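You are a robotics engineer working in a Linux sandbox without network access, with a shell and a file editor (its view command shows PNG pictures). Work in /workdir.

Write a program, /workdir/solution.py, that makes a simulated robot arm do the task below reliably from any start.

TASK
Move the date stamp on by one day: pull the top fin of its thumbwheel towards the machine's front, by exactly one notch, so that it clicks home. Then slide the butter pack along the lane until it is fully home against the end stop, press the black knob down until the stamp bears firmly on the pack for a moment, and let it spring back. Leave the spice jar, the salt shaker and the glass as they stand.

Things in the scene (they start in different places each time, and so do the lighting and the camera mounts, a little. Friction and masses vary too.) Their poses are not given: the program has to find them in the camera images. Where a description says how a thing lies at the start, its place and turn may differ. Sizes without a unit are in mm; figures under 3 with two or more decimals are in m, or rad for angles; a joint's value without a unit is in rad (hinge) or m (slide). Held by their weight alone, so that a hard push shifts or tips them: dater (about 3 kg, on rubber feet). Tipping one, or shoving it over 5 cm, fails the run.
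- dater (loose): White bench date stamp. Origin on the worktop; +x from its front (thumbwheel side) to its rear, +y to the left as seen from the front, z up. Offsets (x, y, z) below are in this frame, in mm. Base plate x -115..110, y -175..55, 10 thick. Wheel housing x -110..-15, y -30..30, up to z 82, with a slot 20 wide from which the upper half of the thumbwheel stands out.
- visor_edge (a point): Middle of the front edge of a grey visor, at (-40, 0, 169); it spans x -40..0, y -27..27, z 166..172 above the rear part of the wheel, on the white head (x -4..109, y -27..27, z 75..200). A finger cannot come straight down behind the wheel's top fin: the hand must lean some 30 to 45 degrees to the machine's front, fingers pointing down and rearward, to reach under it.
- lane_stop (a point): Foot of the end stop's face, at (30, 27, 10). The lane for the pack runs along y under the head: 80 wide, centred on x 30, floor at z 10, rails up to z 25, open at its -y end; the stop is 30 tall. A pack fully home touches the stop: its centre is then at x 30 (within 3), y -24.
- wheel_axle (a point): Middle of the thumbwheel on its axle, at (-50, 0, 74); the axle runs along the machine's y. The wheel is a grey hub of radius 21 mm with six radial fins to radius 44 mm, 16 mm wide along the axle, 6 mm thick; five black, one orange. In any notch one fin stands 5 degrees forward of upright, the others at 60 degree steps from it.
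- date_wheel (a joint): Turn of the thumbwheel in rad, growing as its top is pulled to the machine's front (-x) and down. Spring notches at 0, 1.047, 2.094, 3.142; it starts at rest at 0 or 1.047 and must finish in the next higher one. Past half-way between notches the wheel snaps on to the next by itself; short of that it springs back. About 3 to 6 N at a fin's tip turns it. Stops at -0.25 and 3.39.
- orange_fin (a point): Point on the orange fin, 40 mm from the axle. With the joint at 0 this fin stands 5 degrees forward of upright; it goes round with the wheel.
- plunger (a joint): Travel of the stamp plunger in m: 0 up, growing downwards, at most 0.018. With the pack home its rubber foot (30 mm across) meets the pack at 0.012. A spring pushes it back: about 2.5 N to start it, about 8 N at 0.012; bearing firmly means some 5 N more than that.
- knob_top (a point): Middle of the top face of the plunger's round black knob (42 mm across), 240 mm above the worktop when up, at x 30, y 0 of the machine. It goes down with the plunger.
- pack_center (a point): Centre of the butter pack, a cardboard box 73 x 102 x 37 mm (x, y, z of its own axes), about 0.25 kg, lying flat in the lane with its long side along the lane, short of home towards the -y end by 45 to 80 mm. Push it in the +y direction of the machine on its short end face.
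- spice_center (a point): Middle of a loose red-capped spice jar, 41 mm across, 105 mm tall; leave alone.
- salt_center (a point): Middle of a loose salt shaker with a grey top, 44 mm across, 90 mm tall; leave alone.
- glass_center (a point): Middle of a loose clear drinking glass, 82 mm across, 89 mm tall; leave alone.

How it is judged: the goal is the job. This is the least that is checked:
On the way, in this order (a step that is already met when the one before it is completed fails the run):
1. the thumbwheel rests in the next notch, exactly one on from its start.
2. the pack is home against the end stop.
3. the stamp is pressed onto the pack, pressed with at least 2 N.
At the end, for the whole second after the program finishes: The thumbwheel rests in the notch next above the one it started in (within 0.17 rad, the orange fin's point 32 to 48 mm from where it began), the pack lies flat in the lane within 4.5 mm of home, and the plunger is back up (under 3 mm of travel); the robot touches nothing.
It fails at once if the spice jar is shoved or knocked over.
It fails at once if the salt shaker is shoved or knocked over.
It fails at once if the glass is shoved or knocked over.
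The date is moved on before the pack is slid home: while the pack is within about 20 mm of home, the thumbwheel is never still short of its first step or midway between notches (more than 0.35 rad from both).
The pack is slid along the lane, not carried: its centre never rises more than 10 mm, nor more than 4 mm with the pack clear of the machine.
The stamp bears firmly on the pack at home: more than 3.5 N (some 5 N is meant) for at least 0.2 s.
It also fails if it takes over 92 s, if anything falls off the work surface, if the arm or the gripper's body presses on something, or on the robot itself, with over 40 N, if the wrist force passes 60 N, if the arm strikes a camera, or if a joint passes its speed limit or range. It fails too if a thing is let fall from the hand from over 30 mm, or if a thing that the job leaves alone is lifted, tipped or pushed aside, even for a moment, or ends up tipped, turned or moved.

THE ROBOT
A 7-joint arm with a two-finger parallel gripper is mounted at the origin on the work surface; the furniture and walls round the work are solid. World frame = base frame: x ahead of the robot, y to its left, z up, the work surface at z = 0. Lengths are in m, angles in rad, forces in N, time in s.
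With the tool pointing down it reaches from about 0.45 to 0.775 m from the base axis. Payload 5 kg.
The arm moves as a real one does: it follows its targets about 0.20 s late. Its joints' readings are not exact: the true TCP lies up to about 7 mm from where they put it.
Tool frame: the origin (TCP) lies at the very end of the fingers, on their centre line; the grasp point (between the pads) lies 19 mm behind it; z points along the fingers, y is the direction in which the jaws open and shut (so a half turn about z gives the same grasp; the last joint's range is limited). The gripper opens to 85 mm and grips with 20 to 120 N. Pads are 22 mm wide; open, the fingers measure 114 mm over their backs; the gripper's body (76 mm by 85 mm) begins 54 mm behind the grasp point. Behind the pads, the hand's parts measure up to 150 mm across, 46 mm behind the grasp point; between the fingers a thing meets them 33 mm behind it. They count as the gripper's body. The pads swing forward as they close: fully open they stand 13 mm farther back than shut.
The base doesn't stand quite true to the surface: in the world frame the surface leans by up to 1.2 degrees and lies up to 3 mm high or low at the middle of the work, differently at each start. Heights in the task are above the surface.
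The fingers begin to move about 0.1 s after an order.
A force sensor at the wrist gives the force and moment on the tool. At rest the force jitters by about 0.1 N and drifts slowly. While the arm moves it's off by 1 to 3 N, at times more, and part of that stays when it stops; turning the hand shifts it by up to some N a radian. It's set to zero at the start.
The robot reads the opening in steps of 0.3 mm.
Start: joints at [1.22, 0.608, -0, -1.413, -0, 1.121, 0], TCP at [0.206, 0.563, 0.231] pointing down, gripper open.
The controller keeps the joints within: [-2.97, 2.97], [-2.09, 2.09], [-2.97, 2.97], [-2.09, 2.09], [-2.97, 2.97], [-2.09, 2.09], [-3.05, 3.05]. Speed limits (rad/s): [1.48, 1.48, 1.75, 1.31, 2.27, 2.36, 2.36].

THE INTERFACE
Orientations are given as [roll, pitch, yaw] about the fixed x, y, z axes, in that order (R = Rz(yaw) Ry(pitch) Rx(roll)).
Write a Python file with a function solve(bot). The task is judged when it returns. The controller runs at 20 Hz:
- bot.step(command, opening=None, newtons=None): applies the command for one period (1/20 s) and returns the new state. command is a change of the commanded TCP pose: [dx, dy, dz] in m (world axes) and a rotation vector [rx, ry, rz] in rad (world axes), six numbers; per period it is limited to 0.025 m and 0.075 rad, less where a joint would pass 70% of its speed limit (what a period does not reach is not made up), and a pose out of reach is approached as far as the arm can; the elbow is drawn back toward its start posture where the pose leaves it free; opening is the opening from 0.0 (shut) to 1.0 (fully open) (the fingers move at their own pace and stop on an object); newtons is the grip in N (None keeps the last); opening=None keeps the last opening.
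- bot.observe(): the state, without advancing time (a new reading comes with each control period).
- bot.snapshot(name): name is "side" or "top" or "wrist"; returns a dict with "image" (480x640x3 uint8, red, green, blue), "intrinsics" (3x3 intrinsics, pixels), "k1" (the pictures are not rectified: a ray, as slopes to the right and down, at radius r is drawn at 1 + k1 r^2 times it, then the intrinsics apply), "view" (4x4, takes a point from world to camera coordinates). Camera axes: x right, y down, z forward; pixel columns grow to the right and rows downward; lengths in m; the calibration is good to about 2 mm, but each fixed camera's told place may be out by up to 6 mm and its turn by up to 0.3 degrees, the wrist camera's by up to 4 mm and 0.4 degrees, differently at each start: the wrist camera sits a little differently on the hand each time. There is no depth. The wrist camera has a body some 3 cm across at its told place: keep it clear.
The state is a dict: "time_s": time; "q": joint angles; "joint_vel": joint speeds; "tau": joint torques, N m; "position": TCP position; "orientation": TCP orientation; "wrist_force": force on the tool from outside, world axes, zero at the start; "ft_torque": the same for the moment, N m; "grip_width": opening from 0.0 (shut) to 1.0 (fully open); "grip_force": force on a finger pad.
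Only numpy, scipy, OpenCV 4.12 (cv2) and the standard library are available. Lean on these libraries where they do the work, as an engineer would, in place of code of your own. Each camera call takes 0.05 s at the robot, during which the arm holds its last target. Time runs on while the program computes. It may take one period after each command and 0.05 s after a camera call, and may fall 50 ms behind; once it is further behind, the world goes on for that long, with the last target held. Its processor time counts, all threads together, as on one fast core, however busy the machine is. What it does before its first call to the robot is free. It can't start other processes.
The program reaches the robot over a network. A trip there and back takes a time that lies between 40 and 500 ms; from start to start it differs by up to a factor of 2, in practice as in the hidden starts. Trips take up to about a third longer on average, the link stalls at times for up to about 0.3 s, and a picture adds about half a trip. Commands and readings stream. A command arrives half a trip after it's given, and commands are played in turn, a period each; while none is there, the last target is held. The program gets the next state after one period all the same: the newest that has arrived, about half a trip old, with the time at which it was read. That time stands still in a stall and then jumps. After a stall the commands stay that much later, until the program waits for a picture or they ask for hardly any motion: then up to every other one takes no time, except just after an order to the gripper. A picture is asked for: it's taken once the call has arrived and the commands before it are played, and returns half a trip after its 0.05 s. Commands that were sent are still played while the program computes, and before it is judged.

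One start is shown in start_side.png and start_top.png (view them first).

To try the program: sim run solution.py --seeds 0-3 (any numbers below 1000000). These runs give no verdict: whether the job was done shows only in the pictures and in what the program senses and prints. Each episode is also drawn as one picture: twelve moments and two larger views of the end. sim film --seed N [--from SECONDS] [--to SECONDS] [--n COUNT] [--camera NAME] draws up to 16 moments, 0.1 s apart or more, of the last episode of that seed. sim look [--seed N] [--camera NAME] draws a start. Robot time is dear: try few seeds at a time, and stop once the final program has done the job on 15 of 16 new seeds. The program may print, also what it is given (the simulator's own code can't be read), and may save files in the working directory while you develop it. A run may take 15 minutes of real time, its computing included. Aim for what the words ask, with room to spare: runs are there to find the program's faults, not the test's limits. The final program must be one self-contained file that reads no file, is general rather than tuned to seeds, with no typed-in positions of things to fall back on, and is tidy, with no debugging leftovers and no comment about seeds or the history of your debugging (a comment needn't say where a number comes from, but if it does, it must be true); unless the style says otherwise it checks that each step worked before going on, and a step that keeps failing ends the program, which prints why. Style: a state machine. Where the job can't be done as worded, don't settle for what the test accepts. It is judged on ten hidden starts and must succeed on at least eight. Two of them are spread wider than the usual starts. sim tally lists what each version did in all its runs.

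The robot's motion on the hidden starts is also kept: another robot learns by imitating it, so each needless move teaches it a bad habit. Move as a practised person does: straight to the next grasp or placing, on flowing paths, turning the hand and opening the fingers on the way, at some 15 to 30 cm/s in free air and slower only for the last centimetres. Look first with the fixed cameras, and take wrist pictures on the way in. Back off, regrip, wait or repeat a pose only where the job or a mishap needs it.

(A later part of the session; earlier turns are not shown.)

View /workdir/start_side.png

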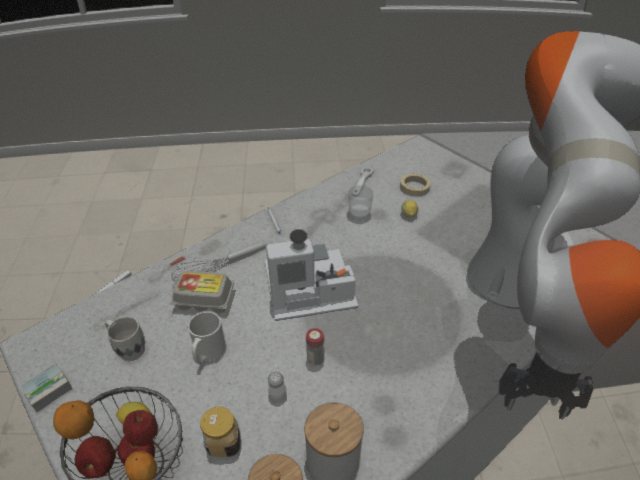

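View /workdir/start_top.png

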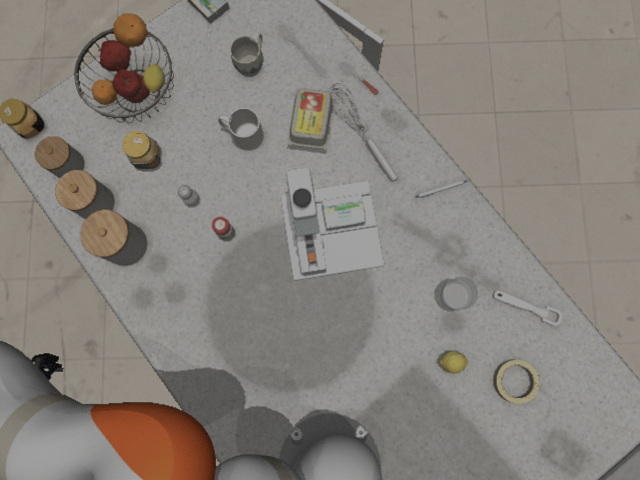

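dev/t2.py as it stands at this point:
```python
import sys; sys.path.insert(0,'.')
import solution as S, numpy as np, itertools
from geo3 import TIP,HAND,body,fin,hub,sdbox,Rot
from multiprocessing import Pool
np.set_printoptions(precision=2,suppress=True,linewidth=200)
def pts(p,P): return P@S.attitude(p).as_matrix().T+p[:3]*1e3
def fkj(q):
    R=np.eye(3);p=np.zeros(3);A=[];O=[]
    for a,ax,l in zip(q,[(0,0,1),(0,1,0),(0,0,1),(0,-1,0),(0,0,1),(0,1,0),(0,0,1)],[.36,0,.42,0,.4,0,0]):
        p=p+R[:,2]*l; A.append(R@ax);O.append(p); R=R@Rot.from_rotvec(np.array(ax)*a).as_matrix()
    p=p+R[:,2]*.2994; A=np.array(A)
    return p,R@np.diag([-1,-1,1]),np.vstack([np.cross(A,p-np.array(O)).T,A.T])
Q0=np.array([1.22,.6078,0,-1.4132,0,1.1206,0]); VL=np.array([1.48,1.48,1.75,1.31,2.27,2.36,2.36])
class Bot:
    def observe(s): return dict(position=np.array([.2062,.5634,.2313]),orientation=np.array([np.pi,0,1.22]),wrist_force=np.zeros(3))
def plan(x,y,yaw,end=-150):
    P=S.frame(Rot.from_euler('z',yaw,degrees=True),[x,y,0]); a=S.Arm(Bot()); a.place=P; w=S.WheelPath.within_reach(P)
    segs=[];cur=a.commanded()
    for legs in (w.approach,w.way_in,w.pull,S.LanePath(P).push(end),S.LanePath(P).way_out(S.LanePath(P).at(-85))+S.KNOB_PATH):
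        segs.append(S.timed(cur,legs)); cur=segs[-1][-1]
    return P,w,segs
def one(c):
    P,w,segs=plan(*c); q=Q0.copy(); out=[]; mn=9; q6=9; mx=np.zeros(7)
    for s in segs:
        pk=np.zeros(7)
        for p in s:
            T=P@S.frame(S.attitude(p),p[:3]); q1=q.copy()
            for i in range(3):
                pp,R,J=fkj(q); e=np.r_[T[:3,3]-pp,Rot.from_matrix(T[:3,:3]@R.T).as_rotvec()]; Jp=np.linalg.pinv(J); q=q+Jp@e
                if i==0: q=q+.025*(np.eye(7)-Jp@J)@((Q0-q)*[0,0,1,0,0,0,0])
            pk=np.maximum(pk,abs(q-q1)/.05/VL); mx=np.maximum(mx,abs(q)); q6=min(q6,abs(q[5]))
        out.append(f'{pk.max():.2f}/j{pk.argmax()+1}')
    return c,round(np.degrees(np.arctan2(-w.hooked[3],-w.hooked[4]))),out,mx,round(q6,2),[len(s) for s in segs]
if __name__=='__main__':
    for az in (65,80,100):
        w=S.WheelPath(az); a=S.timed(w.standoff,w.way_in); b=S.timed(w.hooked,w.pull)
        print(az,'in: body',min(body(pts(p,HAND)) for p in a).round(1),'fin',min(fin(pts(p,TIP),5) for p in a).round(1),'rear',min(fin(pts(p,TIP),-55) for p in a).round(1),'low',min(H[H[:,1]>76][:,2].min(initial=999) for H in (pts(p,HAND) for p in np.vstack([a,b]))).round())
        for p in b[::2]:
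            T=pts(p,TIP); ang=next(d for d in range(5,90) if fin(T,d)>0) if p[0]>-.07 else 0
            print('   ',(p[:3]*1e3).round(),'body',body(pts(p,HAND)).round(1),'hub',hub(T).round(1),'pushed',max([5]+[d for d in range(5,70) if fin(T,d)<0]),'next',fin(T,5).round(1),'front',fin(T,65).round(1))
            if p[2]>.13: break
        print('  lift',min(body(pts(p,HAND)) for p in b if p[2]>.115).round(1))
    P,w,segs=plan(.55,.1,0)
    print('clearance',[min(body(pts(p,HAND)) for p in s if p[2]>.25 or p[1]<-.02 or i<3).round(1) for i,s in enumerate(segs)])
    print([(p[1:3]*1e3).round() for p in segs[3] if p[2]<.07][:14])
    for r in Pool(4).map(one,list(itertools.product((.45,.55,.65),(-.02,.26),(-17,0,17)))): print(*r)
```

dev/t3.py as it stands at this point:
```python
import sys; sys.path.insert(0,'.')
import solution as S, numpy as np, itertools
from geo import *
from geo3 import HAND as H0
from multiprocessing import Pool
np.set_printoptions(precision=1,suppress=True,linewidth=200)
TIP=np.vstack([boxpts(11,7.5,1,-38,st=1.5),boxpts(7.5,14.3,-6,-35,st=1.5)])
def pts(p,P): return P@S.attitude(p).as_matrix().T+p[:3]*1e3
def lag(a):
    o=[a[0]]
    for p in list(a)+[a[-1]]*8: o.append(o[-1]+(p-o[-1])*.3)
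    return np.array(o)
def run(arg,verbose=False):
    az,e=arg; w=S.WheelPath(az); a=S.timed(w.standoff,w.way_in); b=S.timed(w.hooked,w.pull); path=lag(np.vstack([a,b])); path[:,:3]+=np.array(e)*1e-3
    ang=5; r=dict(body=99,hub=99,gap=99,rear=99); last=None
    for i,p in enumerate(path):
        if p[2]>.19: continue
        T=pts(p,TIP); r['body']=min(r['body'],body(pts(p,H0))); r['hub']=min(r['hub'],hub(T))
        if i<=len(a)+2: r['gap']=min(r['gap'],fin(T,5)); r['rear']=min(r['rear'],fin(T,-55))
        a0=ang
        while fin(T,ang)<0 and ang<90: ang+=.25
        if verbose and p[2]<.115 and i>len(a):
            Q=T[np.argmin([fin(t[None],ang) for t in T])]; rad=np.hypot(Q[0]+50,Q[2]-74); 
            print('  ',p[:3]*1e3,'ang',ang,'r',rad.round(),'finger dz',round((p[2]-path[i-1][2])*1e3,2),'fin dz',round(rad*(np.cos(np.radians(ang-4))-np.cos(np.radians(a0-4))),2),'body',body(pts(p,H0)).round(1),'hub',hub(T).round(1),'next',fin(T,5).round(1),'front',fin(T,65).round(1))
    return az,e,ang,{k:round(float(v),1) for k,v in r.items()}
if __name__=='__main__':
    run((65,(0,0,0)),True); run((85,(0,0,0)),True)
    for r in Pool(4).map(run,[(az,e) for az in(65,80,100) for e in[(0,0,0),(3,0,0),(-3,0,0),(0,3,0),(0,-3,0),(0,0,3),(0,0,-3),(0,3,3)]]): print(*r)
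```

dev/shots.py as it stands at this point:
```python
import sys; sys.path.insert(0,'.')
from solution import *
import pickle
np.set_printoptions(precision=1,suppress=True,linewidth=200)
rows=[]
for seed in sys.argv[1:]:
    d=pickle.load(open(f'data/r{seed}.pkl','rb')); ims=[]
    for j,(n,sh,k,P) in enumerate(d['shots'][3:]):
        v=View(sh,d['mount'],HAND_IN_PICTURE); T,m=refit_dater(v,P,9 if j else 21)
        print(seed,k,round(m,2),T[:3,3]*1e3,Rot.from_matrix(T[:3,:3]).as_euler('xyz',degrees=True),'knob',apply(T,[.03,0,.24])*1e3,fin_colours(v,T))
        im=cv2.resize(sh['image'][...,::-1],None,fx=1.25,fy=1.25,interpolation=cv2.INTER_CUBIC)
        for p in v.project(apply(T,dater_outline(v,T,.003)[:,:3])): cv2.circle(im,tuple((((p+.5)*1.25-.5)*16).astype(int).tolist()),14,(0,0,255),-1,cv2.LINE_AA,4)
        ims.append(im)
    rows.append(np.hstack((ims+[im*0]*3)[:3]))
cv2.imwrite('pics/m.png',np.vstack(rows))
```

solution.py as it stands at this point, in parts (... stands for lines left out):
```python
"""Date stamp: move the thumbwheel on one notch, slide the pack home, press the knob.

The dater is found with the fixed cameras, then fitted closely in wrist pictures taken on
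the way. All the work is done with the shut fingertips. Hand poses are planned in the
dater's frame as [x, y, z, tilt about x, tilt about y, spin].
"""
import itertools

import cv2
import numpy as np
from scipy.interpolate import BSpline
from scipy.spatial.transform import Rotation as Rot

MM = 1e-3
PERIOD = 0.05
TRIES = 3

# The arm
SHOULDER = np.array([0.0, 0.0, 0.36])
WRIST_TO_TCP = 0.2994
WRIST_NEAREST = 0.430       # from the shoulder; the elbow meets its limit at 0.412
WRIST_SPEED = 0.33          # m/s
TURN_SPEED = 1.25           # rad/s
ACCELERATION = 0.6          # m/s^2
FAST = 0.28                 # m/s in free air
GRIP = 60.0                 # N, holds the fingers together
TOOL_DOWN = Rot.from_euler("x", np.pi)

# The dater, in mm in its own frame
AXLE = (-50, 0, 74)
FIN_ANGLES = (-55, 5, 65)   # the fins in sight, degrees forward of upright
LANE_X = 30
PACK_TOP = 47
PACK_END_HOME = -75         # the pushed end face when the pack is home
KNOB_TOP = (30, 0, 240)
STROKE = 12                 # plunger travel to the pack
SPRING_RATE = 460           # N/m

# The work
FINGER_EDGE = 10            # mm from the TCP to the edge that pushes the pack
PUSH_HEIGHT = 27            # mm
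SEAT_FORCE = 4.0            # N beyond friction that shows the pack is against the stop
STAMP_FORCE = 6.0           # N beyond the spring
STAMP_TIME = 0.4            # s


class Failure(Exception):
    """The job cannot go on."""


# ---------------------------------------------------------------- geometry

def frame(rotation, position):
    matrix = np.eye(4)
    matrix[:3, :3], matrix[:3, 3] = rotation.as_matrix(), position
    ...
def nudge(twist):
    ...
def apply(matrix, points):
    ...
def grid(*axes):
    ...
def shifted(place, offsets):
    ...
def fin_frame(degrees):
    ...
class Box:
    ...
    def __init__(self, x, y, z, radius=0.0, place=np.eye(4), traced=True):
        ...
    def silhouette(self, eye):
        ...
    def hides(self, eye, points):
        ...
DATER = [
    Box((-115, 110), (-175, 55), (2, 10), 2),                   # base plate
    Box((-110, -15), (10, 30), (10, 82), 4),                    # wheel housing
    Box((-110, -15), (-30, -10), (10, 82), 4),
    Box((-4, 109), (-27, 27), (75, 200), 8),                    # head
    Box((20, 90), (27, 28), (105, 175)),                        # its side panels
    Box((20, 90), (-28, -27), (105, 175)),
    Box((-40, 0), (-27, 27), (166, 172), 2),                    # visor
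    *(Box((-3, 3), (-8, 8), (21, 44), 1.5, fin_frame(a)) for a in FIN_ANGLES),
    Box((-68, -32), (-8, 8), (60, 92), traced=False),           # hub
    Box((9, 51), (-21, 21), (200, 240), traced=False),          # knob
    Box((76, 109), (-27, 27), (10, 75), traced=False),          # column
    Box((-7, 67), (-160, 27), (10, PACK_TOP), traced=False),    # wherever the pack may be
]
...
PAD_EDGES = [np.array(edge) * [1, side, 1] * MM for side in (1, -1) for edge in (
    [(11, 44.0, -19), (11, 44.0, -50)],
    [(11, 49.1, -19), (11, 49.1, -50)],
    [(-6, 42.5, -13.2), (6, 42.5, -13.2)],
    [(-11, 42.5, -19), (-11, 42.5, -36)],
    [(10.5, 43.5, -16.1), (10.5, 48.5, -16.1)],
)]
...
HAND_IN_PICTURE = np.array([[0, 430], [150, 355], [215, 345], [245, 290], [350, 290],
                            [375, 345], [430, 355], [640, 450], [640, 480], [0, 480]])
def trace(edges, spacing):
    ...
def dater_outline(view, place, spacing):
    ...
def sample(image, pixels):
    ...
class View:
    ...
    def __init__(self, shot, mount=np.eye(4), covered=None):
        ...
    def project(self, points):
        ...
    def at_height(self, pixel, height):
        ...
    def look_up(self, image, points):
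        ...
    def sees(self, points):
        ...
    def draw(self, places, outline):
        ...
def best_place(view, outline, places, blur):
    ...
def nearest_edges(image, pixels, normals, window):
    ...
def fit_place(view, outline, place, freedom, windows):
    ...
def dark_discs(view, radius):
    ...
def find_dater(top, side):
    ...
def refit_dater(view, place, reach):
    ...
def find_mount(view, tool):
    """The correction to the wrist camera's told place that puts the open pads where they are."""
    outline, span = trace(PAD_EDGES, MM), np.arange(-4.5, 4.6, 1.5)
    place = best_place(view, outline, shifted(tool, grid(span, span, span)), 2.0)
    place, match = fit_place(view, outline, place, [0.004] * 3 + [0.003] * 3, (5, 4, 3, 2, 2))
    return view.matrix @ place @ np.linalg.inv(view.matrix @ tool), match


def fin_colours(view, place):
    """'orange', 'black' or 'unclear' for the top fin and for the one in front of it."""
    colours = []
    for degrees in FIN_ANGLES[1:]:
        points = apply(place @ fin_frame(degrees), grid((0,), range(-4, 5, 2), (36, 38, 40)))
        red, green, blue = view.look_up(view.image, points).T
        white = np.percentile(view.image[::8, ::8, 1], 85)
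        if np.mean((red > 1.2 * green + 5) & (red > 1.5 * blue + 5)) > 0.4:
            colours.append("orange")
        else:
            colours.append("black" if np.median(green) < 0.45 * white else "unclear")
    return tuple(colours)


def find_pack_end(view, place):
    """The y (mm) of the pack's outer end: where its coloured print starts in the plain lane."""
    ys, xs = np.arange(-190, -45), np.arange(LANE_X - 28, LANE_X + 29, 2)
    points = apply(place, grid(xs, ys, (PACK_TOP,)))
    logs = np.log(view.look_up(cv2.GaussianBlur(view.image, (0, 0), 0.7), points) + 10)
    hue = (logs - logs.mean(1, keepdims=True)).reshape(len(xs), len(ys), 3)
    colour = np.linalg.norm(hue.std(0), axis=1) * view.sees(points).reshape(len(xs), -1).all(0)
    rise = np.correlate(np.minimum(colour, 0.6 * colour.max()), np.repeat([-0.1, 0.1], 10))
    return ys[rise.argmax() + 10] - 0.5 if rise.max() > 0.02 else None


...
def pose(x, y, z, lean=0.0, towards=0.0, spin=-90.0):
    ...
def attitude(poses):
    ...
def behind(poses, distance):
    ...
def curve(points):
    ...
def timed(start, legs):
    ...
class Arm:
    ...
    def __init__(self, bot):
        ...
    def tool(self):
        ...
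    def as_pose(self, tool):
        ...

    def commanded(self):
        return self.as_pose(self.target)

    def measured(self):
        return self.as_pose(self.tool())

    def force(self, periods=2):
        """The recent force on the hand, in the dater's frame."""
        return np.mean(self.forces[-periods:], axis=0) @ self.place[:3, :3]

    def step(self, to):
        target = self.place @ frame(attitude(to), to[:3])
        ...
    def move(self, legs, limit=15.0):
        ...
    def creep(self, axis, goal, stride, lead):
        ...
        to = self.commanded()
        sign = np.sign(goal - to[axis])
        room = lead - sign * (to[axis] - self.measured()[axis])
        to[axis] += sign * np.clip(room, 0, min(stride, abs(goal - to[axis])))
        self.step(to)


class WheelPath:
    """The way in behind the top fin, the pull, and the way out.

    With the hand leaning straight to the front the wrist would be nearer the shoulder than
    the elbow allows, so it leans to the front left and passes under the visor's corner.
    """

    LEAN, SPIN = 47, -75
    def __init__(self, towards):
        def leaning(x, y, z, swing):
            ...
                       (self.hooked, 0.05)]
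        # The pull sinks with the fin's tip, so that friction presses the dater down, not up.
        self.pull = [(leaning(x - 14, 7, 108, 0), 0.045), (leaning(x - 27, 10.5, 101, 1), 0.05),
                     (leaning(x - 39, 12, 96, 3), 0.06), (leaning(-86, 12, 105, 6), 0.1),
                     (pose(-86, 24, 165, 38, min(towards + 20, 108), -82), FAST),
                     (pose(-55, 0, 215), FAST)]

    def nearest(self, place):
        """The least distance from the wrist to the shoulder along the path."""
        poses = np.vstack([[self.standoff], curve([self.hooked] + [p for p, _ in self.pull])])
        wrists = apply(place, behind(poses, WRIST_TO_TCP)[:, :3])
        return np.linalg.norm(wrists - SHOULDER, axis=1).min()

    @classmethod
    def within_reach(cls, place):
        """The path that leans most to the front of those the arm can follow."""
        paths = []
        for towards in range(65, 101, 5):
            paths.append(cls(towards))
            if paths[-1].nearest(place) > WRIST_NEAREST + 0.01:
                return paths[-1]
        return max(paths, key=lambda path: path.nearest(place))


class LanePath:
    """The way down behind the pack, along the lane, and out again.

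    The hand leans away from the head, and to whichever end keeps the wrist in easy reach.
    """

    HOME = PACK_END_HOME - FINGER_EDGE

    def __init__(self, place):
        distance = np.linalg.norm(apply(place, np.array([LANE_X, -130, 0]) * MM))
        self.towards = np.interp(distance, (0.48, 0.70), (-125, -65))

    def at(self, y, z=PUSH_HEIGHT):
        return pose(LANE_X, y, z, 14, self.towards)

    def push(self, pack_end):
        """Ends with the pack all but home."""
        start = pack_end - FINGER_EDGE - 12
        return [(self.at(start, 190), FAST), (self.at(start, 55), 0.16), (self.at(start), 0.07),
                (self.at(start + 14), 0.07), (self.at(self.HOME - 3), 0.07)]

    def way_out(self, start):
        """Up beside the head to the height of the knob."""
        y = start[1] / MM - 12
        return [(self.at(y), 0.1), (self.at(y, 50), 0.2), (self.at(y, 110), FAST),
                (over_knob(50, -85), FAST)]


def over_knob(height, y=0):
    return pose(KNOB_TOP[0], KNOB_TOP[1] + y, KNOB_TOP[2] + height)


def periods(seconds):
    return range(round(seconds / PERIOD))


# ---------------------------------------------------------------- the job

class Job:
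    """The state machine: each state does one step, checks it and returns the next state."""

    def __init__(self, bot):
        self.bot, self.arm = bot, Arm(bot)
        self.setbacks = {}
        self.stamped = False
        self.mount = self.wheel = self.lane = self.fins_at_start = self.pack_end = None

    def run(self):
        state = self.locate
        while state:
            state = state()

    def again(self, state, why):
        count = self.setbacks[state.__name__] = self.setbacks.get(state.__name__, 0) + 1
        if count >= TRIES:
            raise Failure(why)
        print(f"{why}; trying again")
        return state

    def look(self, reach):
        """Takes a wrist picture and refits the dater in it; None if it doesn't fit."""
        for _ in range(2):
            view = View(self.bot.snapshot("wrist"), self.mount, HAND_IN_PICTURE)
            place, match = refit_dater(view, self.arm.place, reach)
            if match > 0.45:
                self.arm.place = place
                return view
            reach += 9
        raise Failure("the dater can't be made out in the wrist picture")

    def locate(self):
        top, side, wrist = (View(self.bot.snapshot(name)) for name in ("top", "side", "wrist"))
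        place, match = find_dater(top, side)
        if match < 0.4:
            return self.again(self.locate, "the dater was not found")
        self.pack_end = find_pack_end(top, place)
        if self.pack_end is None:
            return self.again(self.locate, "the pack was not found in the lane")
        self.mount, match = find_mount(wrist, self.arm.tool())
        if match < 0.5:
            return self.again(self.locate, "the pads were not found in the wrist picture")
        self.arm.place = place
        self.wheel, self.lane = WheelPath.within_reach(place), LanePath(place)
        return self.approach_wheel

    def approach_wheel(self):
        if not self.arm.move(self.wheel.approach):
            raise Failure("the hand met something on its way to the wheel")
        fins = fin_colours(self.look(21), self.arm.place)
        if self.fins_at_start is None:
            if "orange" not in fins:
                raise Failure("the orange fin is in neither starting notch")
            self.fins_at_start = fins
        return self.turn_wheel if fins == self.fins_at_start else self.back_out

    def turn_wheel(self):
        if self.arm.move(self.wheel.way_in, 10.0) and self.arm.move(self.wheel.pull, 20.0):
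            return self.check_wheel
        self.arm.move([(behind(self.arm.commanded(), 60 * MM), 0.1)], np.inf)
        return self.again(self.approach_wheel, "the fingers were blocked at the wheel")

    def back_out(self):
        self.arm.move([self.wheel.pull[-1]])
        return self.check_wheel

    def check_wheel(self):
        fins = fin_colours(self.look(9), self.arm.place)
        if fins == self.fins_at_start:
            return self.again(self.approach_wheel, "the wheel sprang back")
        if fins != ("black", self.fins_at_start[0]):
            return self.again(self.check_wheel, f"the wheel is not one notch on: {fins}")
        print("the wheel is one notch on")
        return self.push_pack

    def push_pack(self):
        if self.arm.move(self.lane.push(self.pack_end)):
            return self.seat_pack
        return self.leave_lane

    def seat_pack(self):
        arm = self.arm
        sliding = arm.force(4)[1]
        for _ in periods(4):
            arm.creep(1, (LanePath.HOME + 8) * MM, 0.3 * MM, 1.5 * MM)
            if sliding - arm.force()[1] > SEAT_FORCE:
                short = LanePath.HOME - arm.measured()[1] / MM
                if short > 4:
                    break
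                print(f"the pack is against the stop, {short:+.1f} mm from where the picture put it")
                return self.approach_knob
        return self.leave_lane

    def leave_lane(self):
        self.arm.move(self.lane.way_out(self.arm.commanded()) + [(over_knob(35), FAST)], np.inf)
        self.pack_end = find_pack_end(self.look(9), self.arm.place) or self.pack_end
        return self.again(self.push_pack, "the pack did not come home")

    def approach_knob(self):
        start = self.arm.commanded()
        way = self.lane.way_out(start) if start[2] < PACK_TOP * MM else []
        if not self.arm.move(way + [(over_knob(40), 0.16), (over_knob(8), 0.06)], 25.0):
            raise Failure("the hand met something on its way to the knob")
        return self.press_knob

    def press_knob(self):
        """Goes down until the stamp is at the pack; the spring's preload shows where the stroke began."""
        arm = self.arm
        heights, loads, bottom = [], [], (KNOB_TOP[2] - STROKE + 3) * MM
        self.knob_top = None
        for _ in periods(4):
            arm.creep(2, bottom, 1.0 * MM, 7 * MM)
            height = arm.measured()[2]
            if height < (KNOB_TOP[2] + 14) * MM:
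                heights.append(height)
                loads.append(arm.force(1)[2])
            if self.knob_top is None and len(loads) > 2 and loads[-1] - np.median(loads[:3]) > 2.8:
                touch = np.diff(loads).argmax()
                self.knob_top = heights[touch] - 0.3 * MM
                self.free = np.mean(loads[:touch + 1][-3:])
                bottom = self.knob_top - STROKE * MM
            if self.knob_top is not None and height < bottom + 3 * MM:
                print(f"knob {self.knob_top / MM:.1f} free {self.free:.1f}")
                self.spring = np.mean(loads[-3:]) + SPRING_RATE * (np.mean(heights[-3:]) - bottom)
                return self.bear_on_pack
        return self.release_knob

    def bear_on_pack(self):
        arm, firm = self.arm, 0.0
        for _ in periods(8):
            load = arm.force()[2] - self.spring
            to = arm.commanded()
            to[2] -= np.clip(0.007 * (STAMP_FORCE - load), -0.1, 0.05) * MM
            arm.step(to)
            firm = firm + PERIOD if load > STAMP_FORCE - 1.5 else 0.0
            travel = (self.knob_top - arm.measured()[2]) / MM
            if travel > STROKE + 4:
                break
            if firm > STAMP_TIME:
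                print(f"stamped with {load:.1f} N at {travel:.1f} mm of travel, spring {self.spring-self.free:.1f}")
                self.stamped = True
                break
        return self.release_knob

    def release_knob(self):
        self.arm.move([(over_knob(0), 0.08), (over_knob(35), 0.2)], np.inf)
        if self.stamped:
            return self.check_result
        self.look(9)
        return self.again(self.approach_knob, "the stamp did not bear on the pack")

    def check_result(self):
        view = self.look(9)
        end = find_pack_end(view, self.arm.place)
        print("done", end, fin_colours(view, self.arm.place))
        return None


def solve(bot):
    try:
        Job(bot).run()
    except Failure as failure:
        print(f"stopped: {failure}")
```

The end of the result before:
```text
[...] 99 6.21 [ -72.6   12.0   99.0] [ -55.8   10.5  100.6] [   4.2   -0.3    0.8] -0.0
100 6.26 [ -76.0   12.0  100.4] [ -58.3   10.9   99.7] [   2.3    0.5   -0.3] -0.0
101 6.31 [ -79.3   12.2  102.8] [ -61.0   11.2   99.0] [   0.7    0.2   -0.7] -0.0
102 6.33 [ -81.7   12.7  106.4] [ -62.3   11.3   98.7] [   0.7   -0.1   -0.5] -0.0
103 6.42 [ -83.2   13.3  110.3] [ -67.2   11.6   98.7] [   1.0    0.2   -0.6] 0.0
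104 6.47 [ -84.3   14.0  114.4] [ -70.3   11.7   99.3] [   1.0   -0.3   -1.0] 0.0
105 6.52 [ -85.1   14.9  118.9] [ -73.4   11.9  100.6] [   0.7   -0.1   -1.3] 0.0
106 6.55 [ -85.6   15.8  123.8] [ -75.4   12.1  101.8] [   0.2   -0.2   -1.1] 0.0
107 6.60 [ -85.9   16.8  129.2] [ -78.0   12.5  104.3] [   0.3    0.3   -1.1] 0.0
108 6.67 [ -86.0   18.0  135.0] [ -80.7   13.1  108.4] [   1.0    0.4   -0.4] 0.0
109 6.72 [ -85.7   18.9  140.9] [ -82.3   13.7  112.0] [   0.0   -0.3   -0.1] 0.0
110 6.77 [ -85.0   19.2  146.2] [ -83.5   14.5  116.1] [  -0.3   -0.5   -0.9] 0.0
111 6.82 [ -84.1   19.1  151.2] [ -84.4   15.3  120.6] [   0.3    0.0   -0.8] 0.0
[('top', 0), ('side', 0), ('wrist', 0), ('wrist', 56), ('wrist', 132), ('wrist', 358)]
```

```bash
cd /workdir; python3 - <<'E'
s=open('solution.py').read()
def cut(a,b,new):
    global s
    i=s.index(a); j=s.index(b,i); s=s[:i]+new+s[j:]
cut('# The arm','class Failure','''# The arm
SHOULDER = np.array([0.0, 0.0, 0.36])
UPPER_ARM, FOREARM, WRIST_TO_TCP = 0.42, 0.40, 0.2994
WRIST_NEAREST = 0.435       # m from the shoulder; the elbow meets its limit at 0.412
FAST = 0.28                 # m/s in free air
ACCELERATION = 0.6          # m/s^2
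TURN_SPEED = 1.25           # rad/s of the hand
JOINT_SPEED = 0.7           # rad/s of the base and the elbow
GRIP = 60.0                 # N, holds the fingers together
TOOL_DOWN = Rot.from_euler("x", np.pi)

# The dater, in mm in its own frame
AXLE = (-50, 0, 74)
FIN_ANGLES = (-55, 5, 65)   # the fins in sight, degrees forward of upright
LANE_X = 30
PACK_TOP = 47
PACK_END_HOME = -75         # the pushed end face when the pack is home
KNOB_TOP = (30, 0, 240)
KNOB_CROWN = 4              # the fingers meet the knob about this far above that
STROKE = 12                 # plunger travel to the pack
PRELOAD, SPRING_RATE = 2.5, 0.46    # of the plunger's spring, N and N/mm

# The work
FINGER_EDGE = 10            # mm from the TCP to the edge that pushes the pack
PUSH_HEIGHT = 30            # mm
SEAT_FORCE = 4.0            # N beyond friction that shows the pack is against the stop
FIRM_FORCE = 4.8            # N beyond the spring that counts as bearing firmly
FIRM_TIME = 0.4             # s


''')
cut('def fin_colours','def find_pack_end','''def wheel_notch(view, place):
    """0 with the orange fin on top, 1 with it in front, 2 with it gone on into the housing."""
    for notch, degrees in enumerate(FIN_ANGLES[1:]):
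        points = apply(place @ fin_frame(degrees), grid((0,), range(-4, 5, 2), (36, 38, 40)))
        red, green, blue = view.look_up(view.image, points).T
        if np.mean((red > green) & (red > 1.5 * blue + 12)) > 0.4:
            return notch
    return 2


def knob_travel(view, place):
    """How far (mm) the knob's rim lies below where it is with the plunger up."""
    angles = np.linspace(0, 2 * np.pi, 90, endpoint=False)
    out = np.column_stack([np.cos(angles), np.sin(angles), 0 * angles])
    rim = np.hstack([(KNOB_RIM + KNOB_RADIUS * out) * MM, np.cross([0, 0, 1], out)])
    places = shifted(place, grid((0,), (0,), np.arange(-16, 4.1, 0.5)))
    found = best_place(view, rim[view.sees(apply(place, rim[:, :3]))], places, 1.0)
    return (place[2, 3] - found[2, 3]) / MM


''')
s=s.replace("KNOB_CROWN = 4 ","KNOB_RIM, KNOB_RADIUS = (30, 0, 234), 21\nKNOB_CROWN = 4 ")
cut('def timed','class Arm','''def from_shoulder(place, poses):
    """Where the wrist is for each pose, relative to the shoulder."""
    return apply(place, behind(poses, WRIST_TO_TCP)[:, :3]) - SHOULDER


def timed(place, start, legs):
    """One pose per period along the curve through legs of (pose, speed)."""
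    samples = curve([np.append(p, speed) for p, speed in [(start, legs[0][1]), *legs]])
    poses, speeds = samples[:, :6], samples[:, 6]

    # A stride counts as longer where the hand's turning or a joint sets the pace.
    wrists = from_shoulder(place, poses)
    base = np.arctan2(wrists[:, 1:2], wrists[:, :1])
    bend = ((wrists ** 2).sum(1, keepdims=True) - UPPER_ARM ** 2 - FOREARM ** 2)
    elbow = np.arccos(np.clip(bend / (2 * UPPER_ARM * FOREARM), -1, 1))
    paces = (poses[:, :3], FAST), (poses[:, 3:], TURN_SPEED), (base, JOINT_SPEED), (elbow, JOINT_SPEED)
    strides = np.max([np.linalg.norm(np.diff(part, axis=0), axis=1) * FAST / pace
                      for part, pace in paces], axis=0)

    gain = 2 * ACCELERATION * np.append(0, np.cumsum(strides + 1e-9))
    squares = np.r_[0, speeds[1:-1] ** 2, 0]
    squares = np.minimum(np.minimum.accumulate(squares - gain) + gain,
                         np.minimum.accumulate((squares + gain)[::-1])[::-1] - gain)
    speeds = np.sqrt(np.maximum(squares, 1e-12))
    times = np.append(0, np.cumsum(2 * strides / (speeds[1:] + speeds[:-1])))
    ticks = np.linspace(0, times[-1], int(times[-1] / PERIOD) + 2)[1:]
    return np.column_stack([np.interp(ticks, times, column) for column in poses.T])


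def periods(seconds):
    return range(round(seconds / PERIOD))


''')
cut('    def force(self','class WheelPath','''    def force(self, count=2, ago=0):
        """The mean of the last few readings of the force on the hand, in the dater's frame."""
        return np.mean(self.forces[-count - ago:][:count], axis=0) @ self.place[:3, :3]

    def step(self, to):
        target = self.place @ frame(attitude(to), to[:3])
        turn = Rot.from_matrix(target[:3, :3] @ self.target[:3, :3].T).as_rotvec()
        self.state = self.bot.step(np.r_[target[:3, 3] - self.target[:3, 3], turn], 0.0, GRIP)
        self.target = target
        self.forces.append(self.state["wrist_force"])

    def move(self, legs, limit=15.0):
        """Follows the legs; gives way and returns False if the force jumps by over limit."""
        for to in timed(self.place, self.commanded(), legs):
            self.step(to)
            if np.linalg.norm(self.force() - self.force(4, ago=12)) > limit:
                self.move([(self.measured(), FAST)], np.inf)
                return False
        return True

    def creep(self, axis, goal, stride, lead):
        """One period's stride towards goal along an axis (all in mm).

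        The command stays within lead of the last reading, so a late link can't add to the force.
        """
        to = self.commanded()
        gap = goal - to[axis] / MM
        room = lead - np.sign(gap) * (to[axis] - self.measured()[axis]) / MM
        to[axis] += np.sign(gap) * np.clip(room, 0, min(stride, abs(gap))) * MM
        self.step(to)

    def catch_up(self):
        """If the arm has stopped short of its commands, carries on from where it really is."""
        self.state = self.bot.observe()
        for _ in periods(1.5):
            if np.linalg.norm(self.state["position"] - self.target[:3, 3]) < 2 * MM:
                return
            self.step(self.commanded())
        self.target = self.tool()


''')
cut('    def nearest(self','class LanePath','''    def nearest(self, place):
        """The least distance from the wrist to the shoulder along the path."""
        poses = np.vstack([[self.standoff], curve([self.hooked] + [p for p, _ in self.pull])])
        return np.linalg.norm(from_shoulder(place, poses), axis=1).min()

    @classmethod
    def within_reach(cls, place):
        """The path that leans most to the front, of those the arm can follow."""
        paths = [cls(towards) for towards in range(65, 101, 5)]
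        return max(paths, key=lambda path: min(path.nearest(place), WRIST_NEAREST))


''')
cut('class LanePath','def solve','''class LanePath:
    """The way down behind the pack, along the lane, and out again.

    The hand comes down nearly upright, so that it hardly overhangs the lane's end, and leans
    away as it nears the head. Fore and aft it leans so as to keep the wrist in easy reach.
    """

    HOME = PACK_END_HOME - FINGER_EDGE

    def __init__(self, place):
        distance = np.linalg.norm(apply(place, np.array([LANE_X, -130, 0]) * MM))
        self.rearward = np.interp(distance, (0.48, 0.70), (8, -6))

    def at(self, y, z=PUSH_HEIGHT):
        outward = np.interp(y, (-165, -95), (5, 12))
        return np.r_[np.array([LANE_X, y, z]) * MM, np.radians([outward, self.rearward, -90])]

    def push(self, pack_end):
        """Ends with the pack all but home."""
        start = pack_end - FINGER_EDGE - 12
        return [(self.at(start, 190), FAST), (self.at(start, 58), 0.16), (self.at(start), 0.07),
                (self.at(start + 14), 0.08), (self.at(self.HOME - 1.5), 0.06)]

    def way_out(self, start):
        """Off the pack and up beside the head to the height of the knob."""
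        y = start[1] / MM - 12
        return [(self.at(y), 0.1), (self.at(y, 55), 0.2), (self.at(y, 110), FAST),
                (over_knob(50, -85), FAST)]


def over_knob(height, y=0):
    return pose(KNOB_TOP[0], KNOB_TOP[1] + y, KNOB_TOP[2] + KNOB_CROWN + height)


# ---------------------------------------------------------------- the job

class Job:
    """The state machine: each state does one step, checks it and returns the next state."""

    def __init__(self, bot):
        self.bot, self.arm = bot, Arm(bot)
        self.setbacks = Counter()
        self.mount = self.wheel = self.lane = self.first_notch = self.pack_end = None
        self.stroke_end = self.spring_force = None

    def run(self):
        state = self.locate
        while state:
            state = state()

    def again(self, state, why):
        self.setbacks[state.__name__] += 1
        if self.setbacks[state.__name__] >= TRIES:
            raise Failure(why)
        print(f"{why}; trying again")
        return state

    def look(self, reach=9):
        """Takes a wrist picture and refits the dater in it."""
        for attempt in range(TRIES):
            view = View(self.bot.snapshot("wrist"), self.mount, HAND_IN_PICTURE)
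            place, match = refit_dater(view, self.arm.place, reach + 9 * attempt)
            if match > 0.5:
                self.arm.place = place
                self.arm.catch_up()
                return view
        raise Failure("the dater can't be made out in the wrist picture")

    def locate(self):
        top, side, wrist = (View(self.bot.snapshot(name)) for name in ("top", "side", "wrist"))
        place, match = find_dater(top, side)
        if match < 0.45:
            return self.again(self.locate, "the dater was not found")
        self.pack_end = find_pack_end(top, place)
        if self.pack_end is None:
            return self.again(self.locate, "the pack was not found in the lane")
        self.mount, match = find_mount(wrist, self.arm.tool())
        if match < 0.5:
            return self.again(self.locate, "the pads were not found in the wrist picture")
        self.arm.place = place
        self.wheel, self.lane = WheelPath.within_reach(place), LanePath(place)
        return self.approach_wheel

    def approach_wheel(self):
        if not self.arm.move(self.wheel.approach):
            raise Failure("the hand met something on its way to the wheel")
        view = self.look(reach=21)
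        notch = wheel_notch(view, self.arm.place)
        if self.first_notch is None:
            if notch > 1:
                raise Failure("the orange fin is in neither starting notch")
            self.first_notch = notch
        if notch == self.first_notch:
            return self.turn_wheel
        self.arm.move(self.wheel.pull[-1:])
        return self.check_wheel

    def turn_wheel(self):
        if self.arm.move(self.wheel.way_in, 10.0) and self.arm.move(self.wheel.pull, 20.0):
            return self.check_wheel
        self.arm.move([(behind(self.arm.commanded(), 60 * MM), 0.1)], np.inf)
        return self.again(self.approach_wheel, "the fingers were blocked at the wheel")

    def check_wheel(self):
        view = self.look()
        notch = wheel_notch(view, self.arm.place)
        if notch == self.first_notch:
            return self.again(self.approach_wheel, "the wheel sprang back")
        if notch != self.first_notch + 1:
            raise Failure(f"the wheel went from notch {self.first_notch} to notch {notch}")
        print(f"the wheel went from notch {self.first_notch} to notch {notch}")
        return self.push_pack

    def push_pack(self):
        return self.seat_pack if self.arm.move(self.lane.push(self.pack_end)) else self.leave_lane

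    def seat_pack(self):
        arm = self.arm
        sliding = arm.force(4)[1]
        for _ in periods(4):
            arm.creep(1, LanePath.HOME + 8, stride=0.3, lead=1.3)
            if sliding - arm.force()[1] > SEAT_FORCE:
                short = LanePath.HOME - arm.measured()[1] / MM
                if short > 4:
                    break
                print(f"the pack met the stop {short:+.1f} mm before the picture said it would")
                return self.approach_knob
        return self.leave_lane

    def leave_lane(self):
        self.arm.move(self.lane.way_out(self.arm.commanded()) + [(over_knob(30, -60), FAST)], np.inf)
        view = self.look(reach=15)
        self.pack_end = find_pack_end(view, self.arm.place) or self.pack_end
        return self.again(self.push_pack, "the pack did not come home")

    def approach_knob(self):
        start = self.arm.commanded()
        way = self.lane.way_out(start) if start[2] < PACK_TOP * MM else []
        if not self.arm.move(way + [(over_knob(36), 0.16), (over_knob(4), 0.06)], 25.0):
            raise Failure("the hand met something on its way to the knob")
        return self.press_knob

    def press_knob(self):
        """Takes the stamp down to the pack; the jump in force at the knob shows where that is."""
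        arm, crown = self.arm, KNOB_TOP[2] + KNOB_CROWN
        heights, loads, met, end = [], [], False, crown - STROKE + 2
        for _ in periods(4):
            arm.creep(2, end, stride=1.1, lead=7)
            height = arm.measured()[2] / MM
            if height < crown + 12:
                heights.append(height)
                loads.append(arm.force(1)[2])
            if not met and len(loads) > 3 and loads[-1] - np.median(loads[:3]) > PRELOAD:
                met, free = True, np.diff(loads).argmax()
                sunk = (loads[free + 1] - loads[free] - PRELOAD) / SPRING_RATE
                end = min(heights[free] - 0.4, heights[free + 1] + max(sunk, 0) + 0.6) - STROKE
            if met and height < end + 3:
                self.stroke_end = end
                self.spring_force = np.mean(loads[-3:]) + SPRING_RATE * (np.mean(heights[-3:]) - end)
                return self.bear_on_pack
        return self.retry_stamp

    def bear_on_pack(self):
        """The arm is stiff, so the last of the way is made by force, in hundredths of a mm."""
        arm, firm = self.arm, 0.0
        for _ in periods(8):
            load = arm.force()[2] - self.spring_force
            to = arm.commanded()
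            to[2] -= np.interp(load, (1, 2, 6, 8, 14), (0.04, 0.01, 0.005, 0, -0.04)) * MM
            arm.step(to)
            firm = firm + PERIOD if load > FIRM_FORCE else 0.0
            if firm > FIRM_TIME:
                print(f"the stamp bore on the pack with {load:.1f} N")
                self.release_knob()
                return self.check_result
            if arm.measured()[2] / MM < self.stroke_end - 4:
                break
        return self.retry_stamp

    def release_knob(self):
        self.arm.move([(over_knob(0), 0.07), (over_knob(30), 0.2)], np.inf)

    def retry_stamp(self):
        self.release_knob()
        self.look()
        return self.again(self.approach_knob, "the stamp did not bear on the pack")

    def check_result(self):
        view = self.look()
        pack_end, travel = find_pack_end(view, self.arm.place), knob_travel(view, self.arm.place)
        if pack_end is None:
            return self.again(self.check_result, "the pack can't be seen")
        if pack_end < PACK_END_HOME - 3:
            self.pack_end = pack_end
            self.arm.move([(over_knob(30, -85), FAST)])
            return self.again(self.push_pack, "the pack has left the stop")
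        if travel > 3:
            return self.again(self.check_result, "the knob has not sprung back")
        print(f"done: pack's end at y {pack_end:.1f} mm, knob {travel:.1f} mm down")
        return None


''')
s=s.replace("import itertools\n","import itertools\nfrom collections import Counter\n")
open('solution.py','w').write(s)
t=open('dev/t2.py').read().replace("S.timed(cur,","S.timed(P,cur,").replace("S.timed(w.","S.timed(P0,w.").replace("+S.KNOB_PATH","+[(S.over_knob(36),.16),(S.over_knob(4),.06)]").replace("class Bot","P0=S.frame(Rot.identity(),[.55,.1,0])\nclass Bot").replace("in (65,80,100):","in ():")
open('dev/t2.py','w').write(t)
t=open('dev/t3.py').read().replace("S.timed(w.","S.timed(S.frame(Rot.identity(),[.55,.1,0]),w."); open('dev/t3.py','w').write(t)
t=open('dev/shots.py').read().replace("fin_colours(v,T))","wheel_notch(v,T),(knob_travel(v,T),find_pack_end(v,T)) if j==2 else '')"); open('dev/shots.py','w').write(t)
E
python3 dev/shots.py 0 4 5 6; python3 dev/t2.py
```

```bash
cd /workdir; mkdir -p data/look; time (for s in $(seq 100 179); do for c in top side; do f=$(sim look --seed $s --camera $c | sed 's/picture: //'); mv $f data/look/${s}_$c.png; done; done); ls data/look | wc -l
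```

```text
0 57 0.69 [568.8 139.    5.8] [  1.   -0.5 -11.6] knob [595.2 129.4 246.1] 1 
0 127 0.76 [563.9 138.3   4.4] [  0.6  -0.2 -11.5] knob [591.9 129.9 244.5] 2 
0 311 0.8 [564.1 138.4   4.3] [  0.4  -0.3 -11.5] knob [591.9 131.1 244.5] 2 (np.float64(3.0), np.float64(-73.5))
4 57 0.8 [609.8  49.7   5.1] [  0.3  -0.  -10.1] knob [639.   43.1 245.1] 1 
4 128 0.73 [606.3  47.6   2.9] [ -0.3   0.1 -10.1] knob [636.6  43.4 242.9] 2 
4 322 0.74 [605.1  48.3   0.6] [-0.4  0.5 -9.9] knob [636.9  44.4 240.4] 2 (np.float64(1.5), np.float64(-73.5))
5 56 0.67 [485.   84.7   0.9] [ 1.2 -0.5 -5.7] knob [512.2  76.8 241.1] 0 
5 132 0.81 [483.6  84.9  -0.9] [ 1.1 -0.1 -5.9] knob [512.6  77.3 239.1] 1 
5 358 0.76 [482.9  85.1  -0.6] [ 0.9  0.1 -5.8] knob [513.   78.4 239.3] 1 (np.float64(2.0), np.float64(-73.5))
6 55 0.82 [547.6   9.9   4.2] [ 0.8  0.1 -3.4] knob [577.7   4.8 244.1] 1 
6 125 0.79 [544.    7.8   1.6] [ 0.2  0.5 -3.4] knob [575.9   5.  241.4] 2 
6 324 0.8 [543.1   8.2   0.1] [-0.   0.7 -3.4] knob [576.1   6.3 239.7] 2 (np.float64(1.0), np.float64(-73.5))
clearance [np.float64(43.6), np.float64(4.8), np.float64(5.1), np.float64(19.4), np.float64(11.0)]
[array([-172.,   66.]), array([-172.,   59.]), array([-172.,   52.]), array([-172.,   45.]), array([-172.,   40.]), array([-171.,   35.]), array([-169.,   32.]), array([-166.,   30.]), array([-162.,   30.]), array([-158.,   30.]), array([-154.,   30.]), array([-151.,   30.]), array([-147.,   30.]), array([-143.,   30.])]
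(0.45, -0.02, -17) 70 ['0.40/j7', '0.18/j1', '0.55/j2', '0.48/j1', '0.41/j2'] [1.24 0.84 0.7  2.05 0.46 1.29 2.49] 0.75 [59, 22, 48, 60, 37]
(0.45, -0.02, 0) 90 ['0.37/j7', '0.17/j6', '0.56/j2', '0.47/j4', '0.40/j2'] [1.22 0.84 0.66 2.05 0.48 1.3  2.17] 0.82 [55, 22, 47, 59, 37]
(0.45, -0.02, 17) 100 ['0.38/j7', '0.19/j1', '0.67/j2', '0.52/j4', '0.39/j2'] [1.23 0.89 0.64 2.13 0.62 1.25 2.02] 0.78 [51, 22, 47, 60, 37]
(0.45, 0.26, -17) 65 ['0.43/j7', '0.29/j4', '0.54/j2', '0.46/j1', '0.45/j4'] [1.31 1.04 0.6  1.94 0.44 1.6  2.61] 0.59 [59, 22, 46, 59, 37]
(0.45, 0.26, 0) 65 ['0.46/j7', '0.19/j4', '0.52/j1', '0.46/j1', '0.35/j2'] [1.46 0.95 0.62 1.84 0.39 1.37 2.52] 0.7 [54, 22, 46, 59, 37]
(0.45, 0.26, 17) 65 ['0.49/j7', '0.17/j1', '0.58/j1', '0.42/j1', '0.34/j2'] [1.6  0.87 0.64 1.86 0.57 1.19 2.5 ] 0.77 [50, 22, 47, 59, 37]
(0.55, -0.02, -17) 65 ['0.38/j7', '0.17/j1', '0.61/j1', '0.42/j1', '0.31/j2'] [1.22 0.94 0.73 1.77 0.47 1.27 2.4 ] 0.77 [59, 22, 46, 59, 37]
(0.55, -0.02, 0) 65 ['0.42/j7', '0.22/j1', '0.68/j1', '0.41/j4', '0.31/j2'] [1.27 0.93 0.77 1.99 0.69 1.22 2.41] 0.57 [55, 22, 47, 59, 37]
(0.55, -0.02, 17) 85 ['0.37/j7', '0.21/j1', '0.69/j1', '0.52/j4', '0.31/j2'] [1.24 1.   0.71 1.99 0.74 1.24 2.11] 0.62 [54, 22, 46, 60, 37]
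(0.55, 0.26, -17) 65 ['0.41/j7', '0.32/j4', '0.51/j4', '0.39/j1', '0.48/j4'] [1.24 1.18 0.59 1.71 0.31 1.67 2.49] 0.64 [59, 23, 47, 59, 38]
(0.55, 0.26, 0) 65 ['0.43/j7', '0.17/j4', '0.52/j1', '0.38/j1', '0.39/j4'] [1.31 1.04 0.63 1.58 0.41 1.38 2.39] 0.72 [54, 22, 45, 59, 37]
(0.55, 0.26, 17) 65 ['0.45/j7', '0.17/j1', '0.65/j1', '0.36/j1', '0.28/j1'] [1.43 0.96 0.67 1.69 0.57 1.29 2.33] 0.8 [50, 22, 46, 59, 37]
(0.65, -0.02, -17) 65 ['0.35/j7', '0.14/j1', '0.58/j1', '0.35/j1', '0.41/j4'] [1.22 1.06 0.71 1.48 0.45 1.35 2.26] 0.77 [60, 22, 46, 59, 37]
(0.65, -0.02, 0) 65 ['0.36/j7', '0.20/j1', '0.71/j1', '0.34/j4', '0.32/j4'] [1.22 1.05 0.75 1.71 0.6  1.38 2.21] 0.66 [58, 22, 46, 59, 37]
(0.65, -0.02, 17) 65 ['0.36/j7', '0.23/j1', '0.86/j1', '0.53/j4', '0.34/j4'] [1.24 1.17 0.82 1.94 0.79 1.41 2.2 ] 0.27 [58, 22, 47, 60, 37]
(0.65, 0.26, -17) 65 ['0.47/j4', '0.34/j4', '0.52/j4', '0.31/j1', '0.53/j4'] [1.22 1.43 0.54 1.47 0.4  1.91 2.39] 0.66 [62, 30, 50, 59, 39]
(0.65, 0.26, 0) 65 ['0.40/j7', '0.17/j4', '0.50/j1', '0.32/j1', '0.52/j4'] [1.24 1.17 0.62 1.41 0.44 1.45 2.25] 0.74 [54, 22, 46, 59, 38]
(0.65, 0.26, 17) 65 ['0.42/j7', '0.17/j1', '0.61/j1', '0.31/j1', '0.47/j4'] [1.29 1.11 0.67 1.46 0.55 1.49 2.17] 0.86 [50, 22, 47, 59, 37]
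```

```text
160

real	5m2.341s
user	0m4.959s
sys	0m1.332s
```

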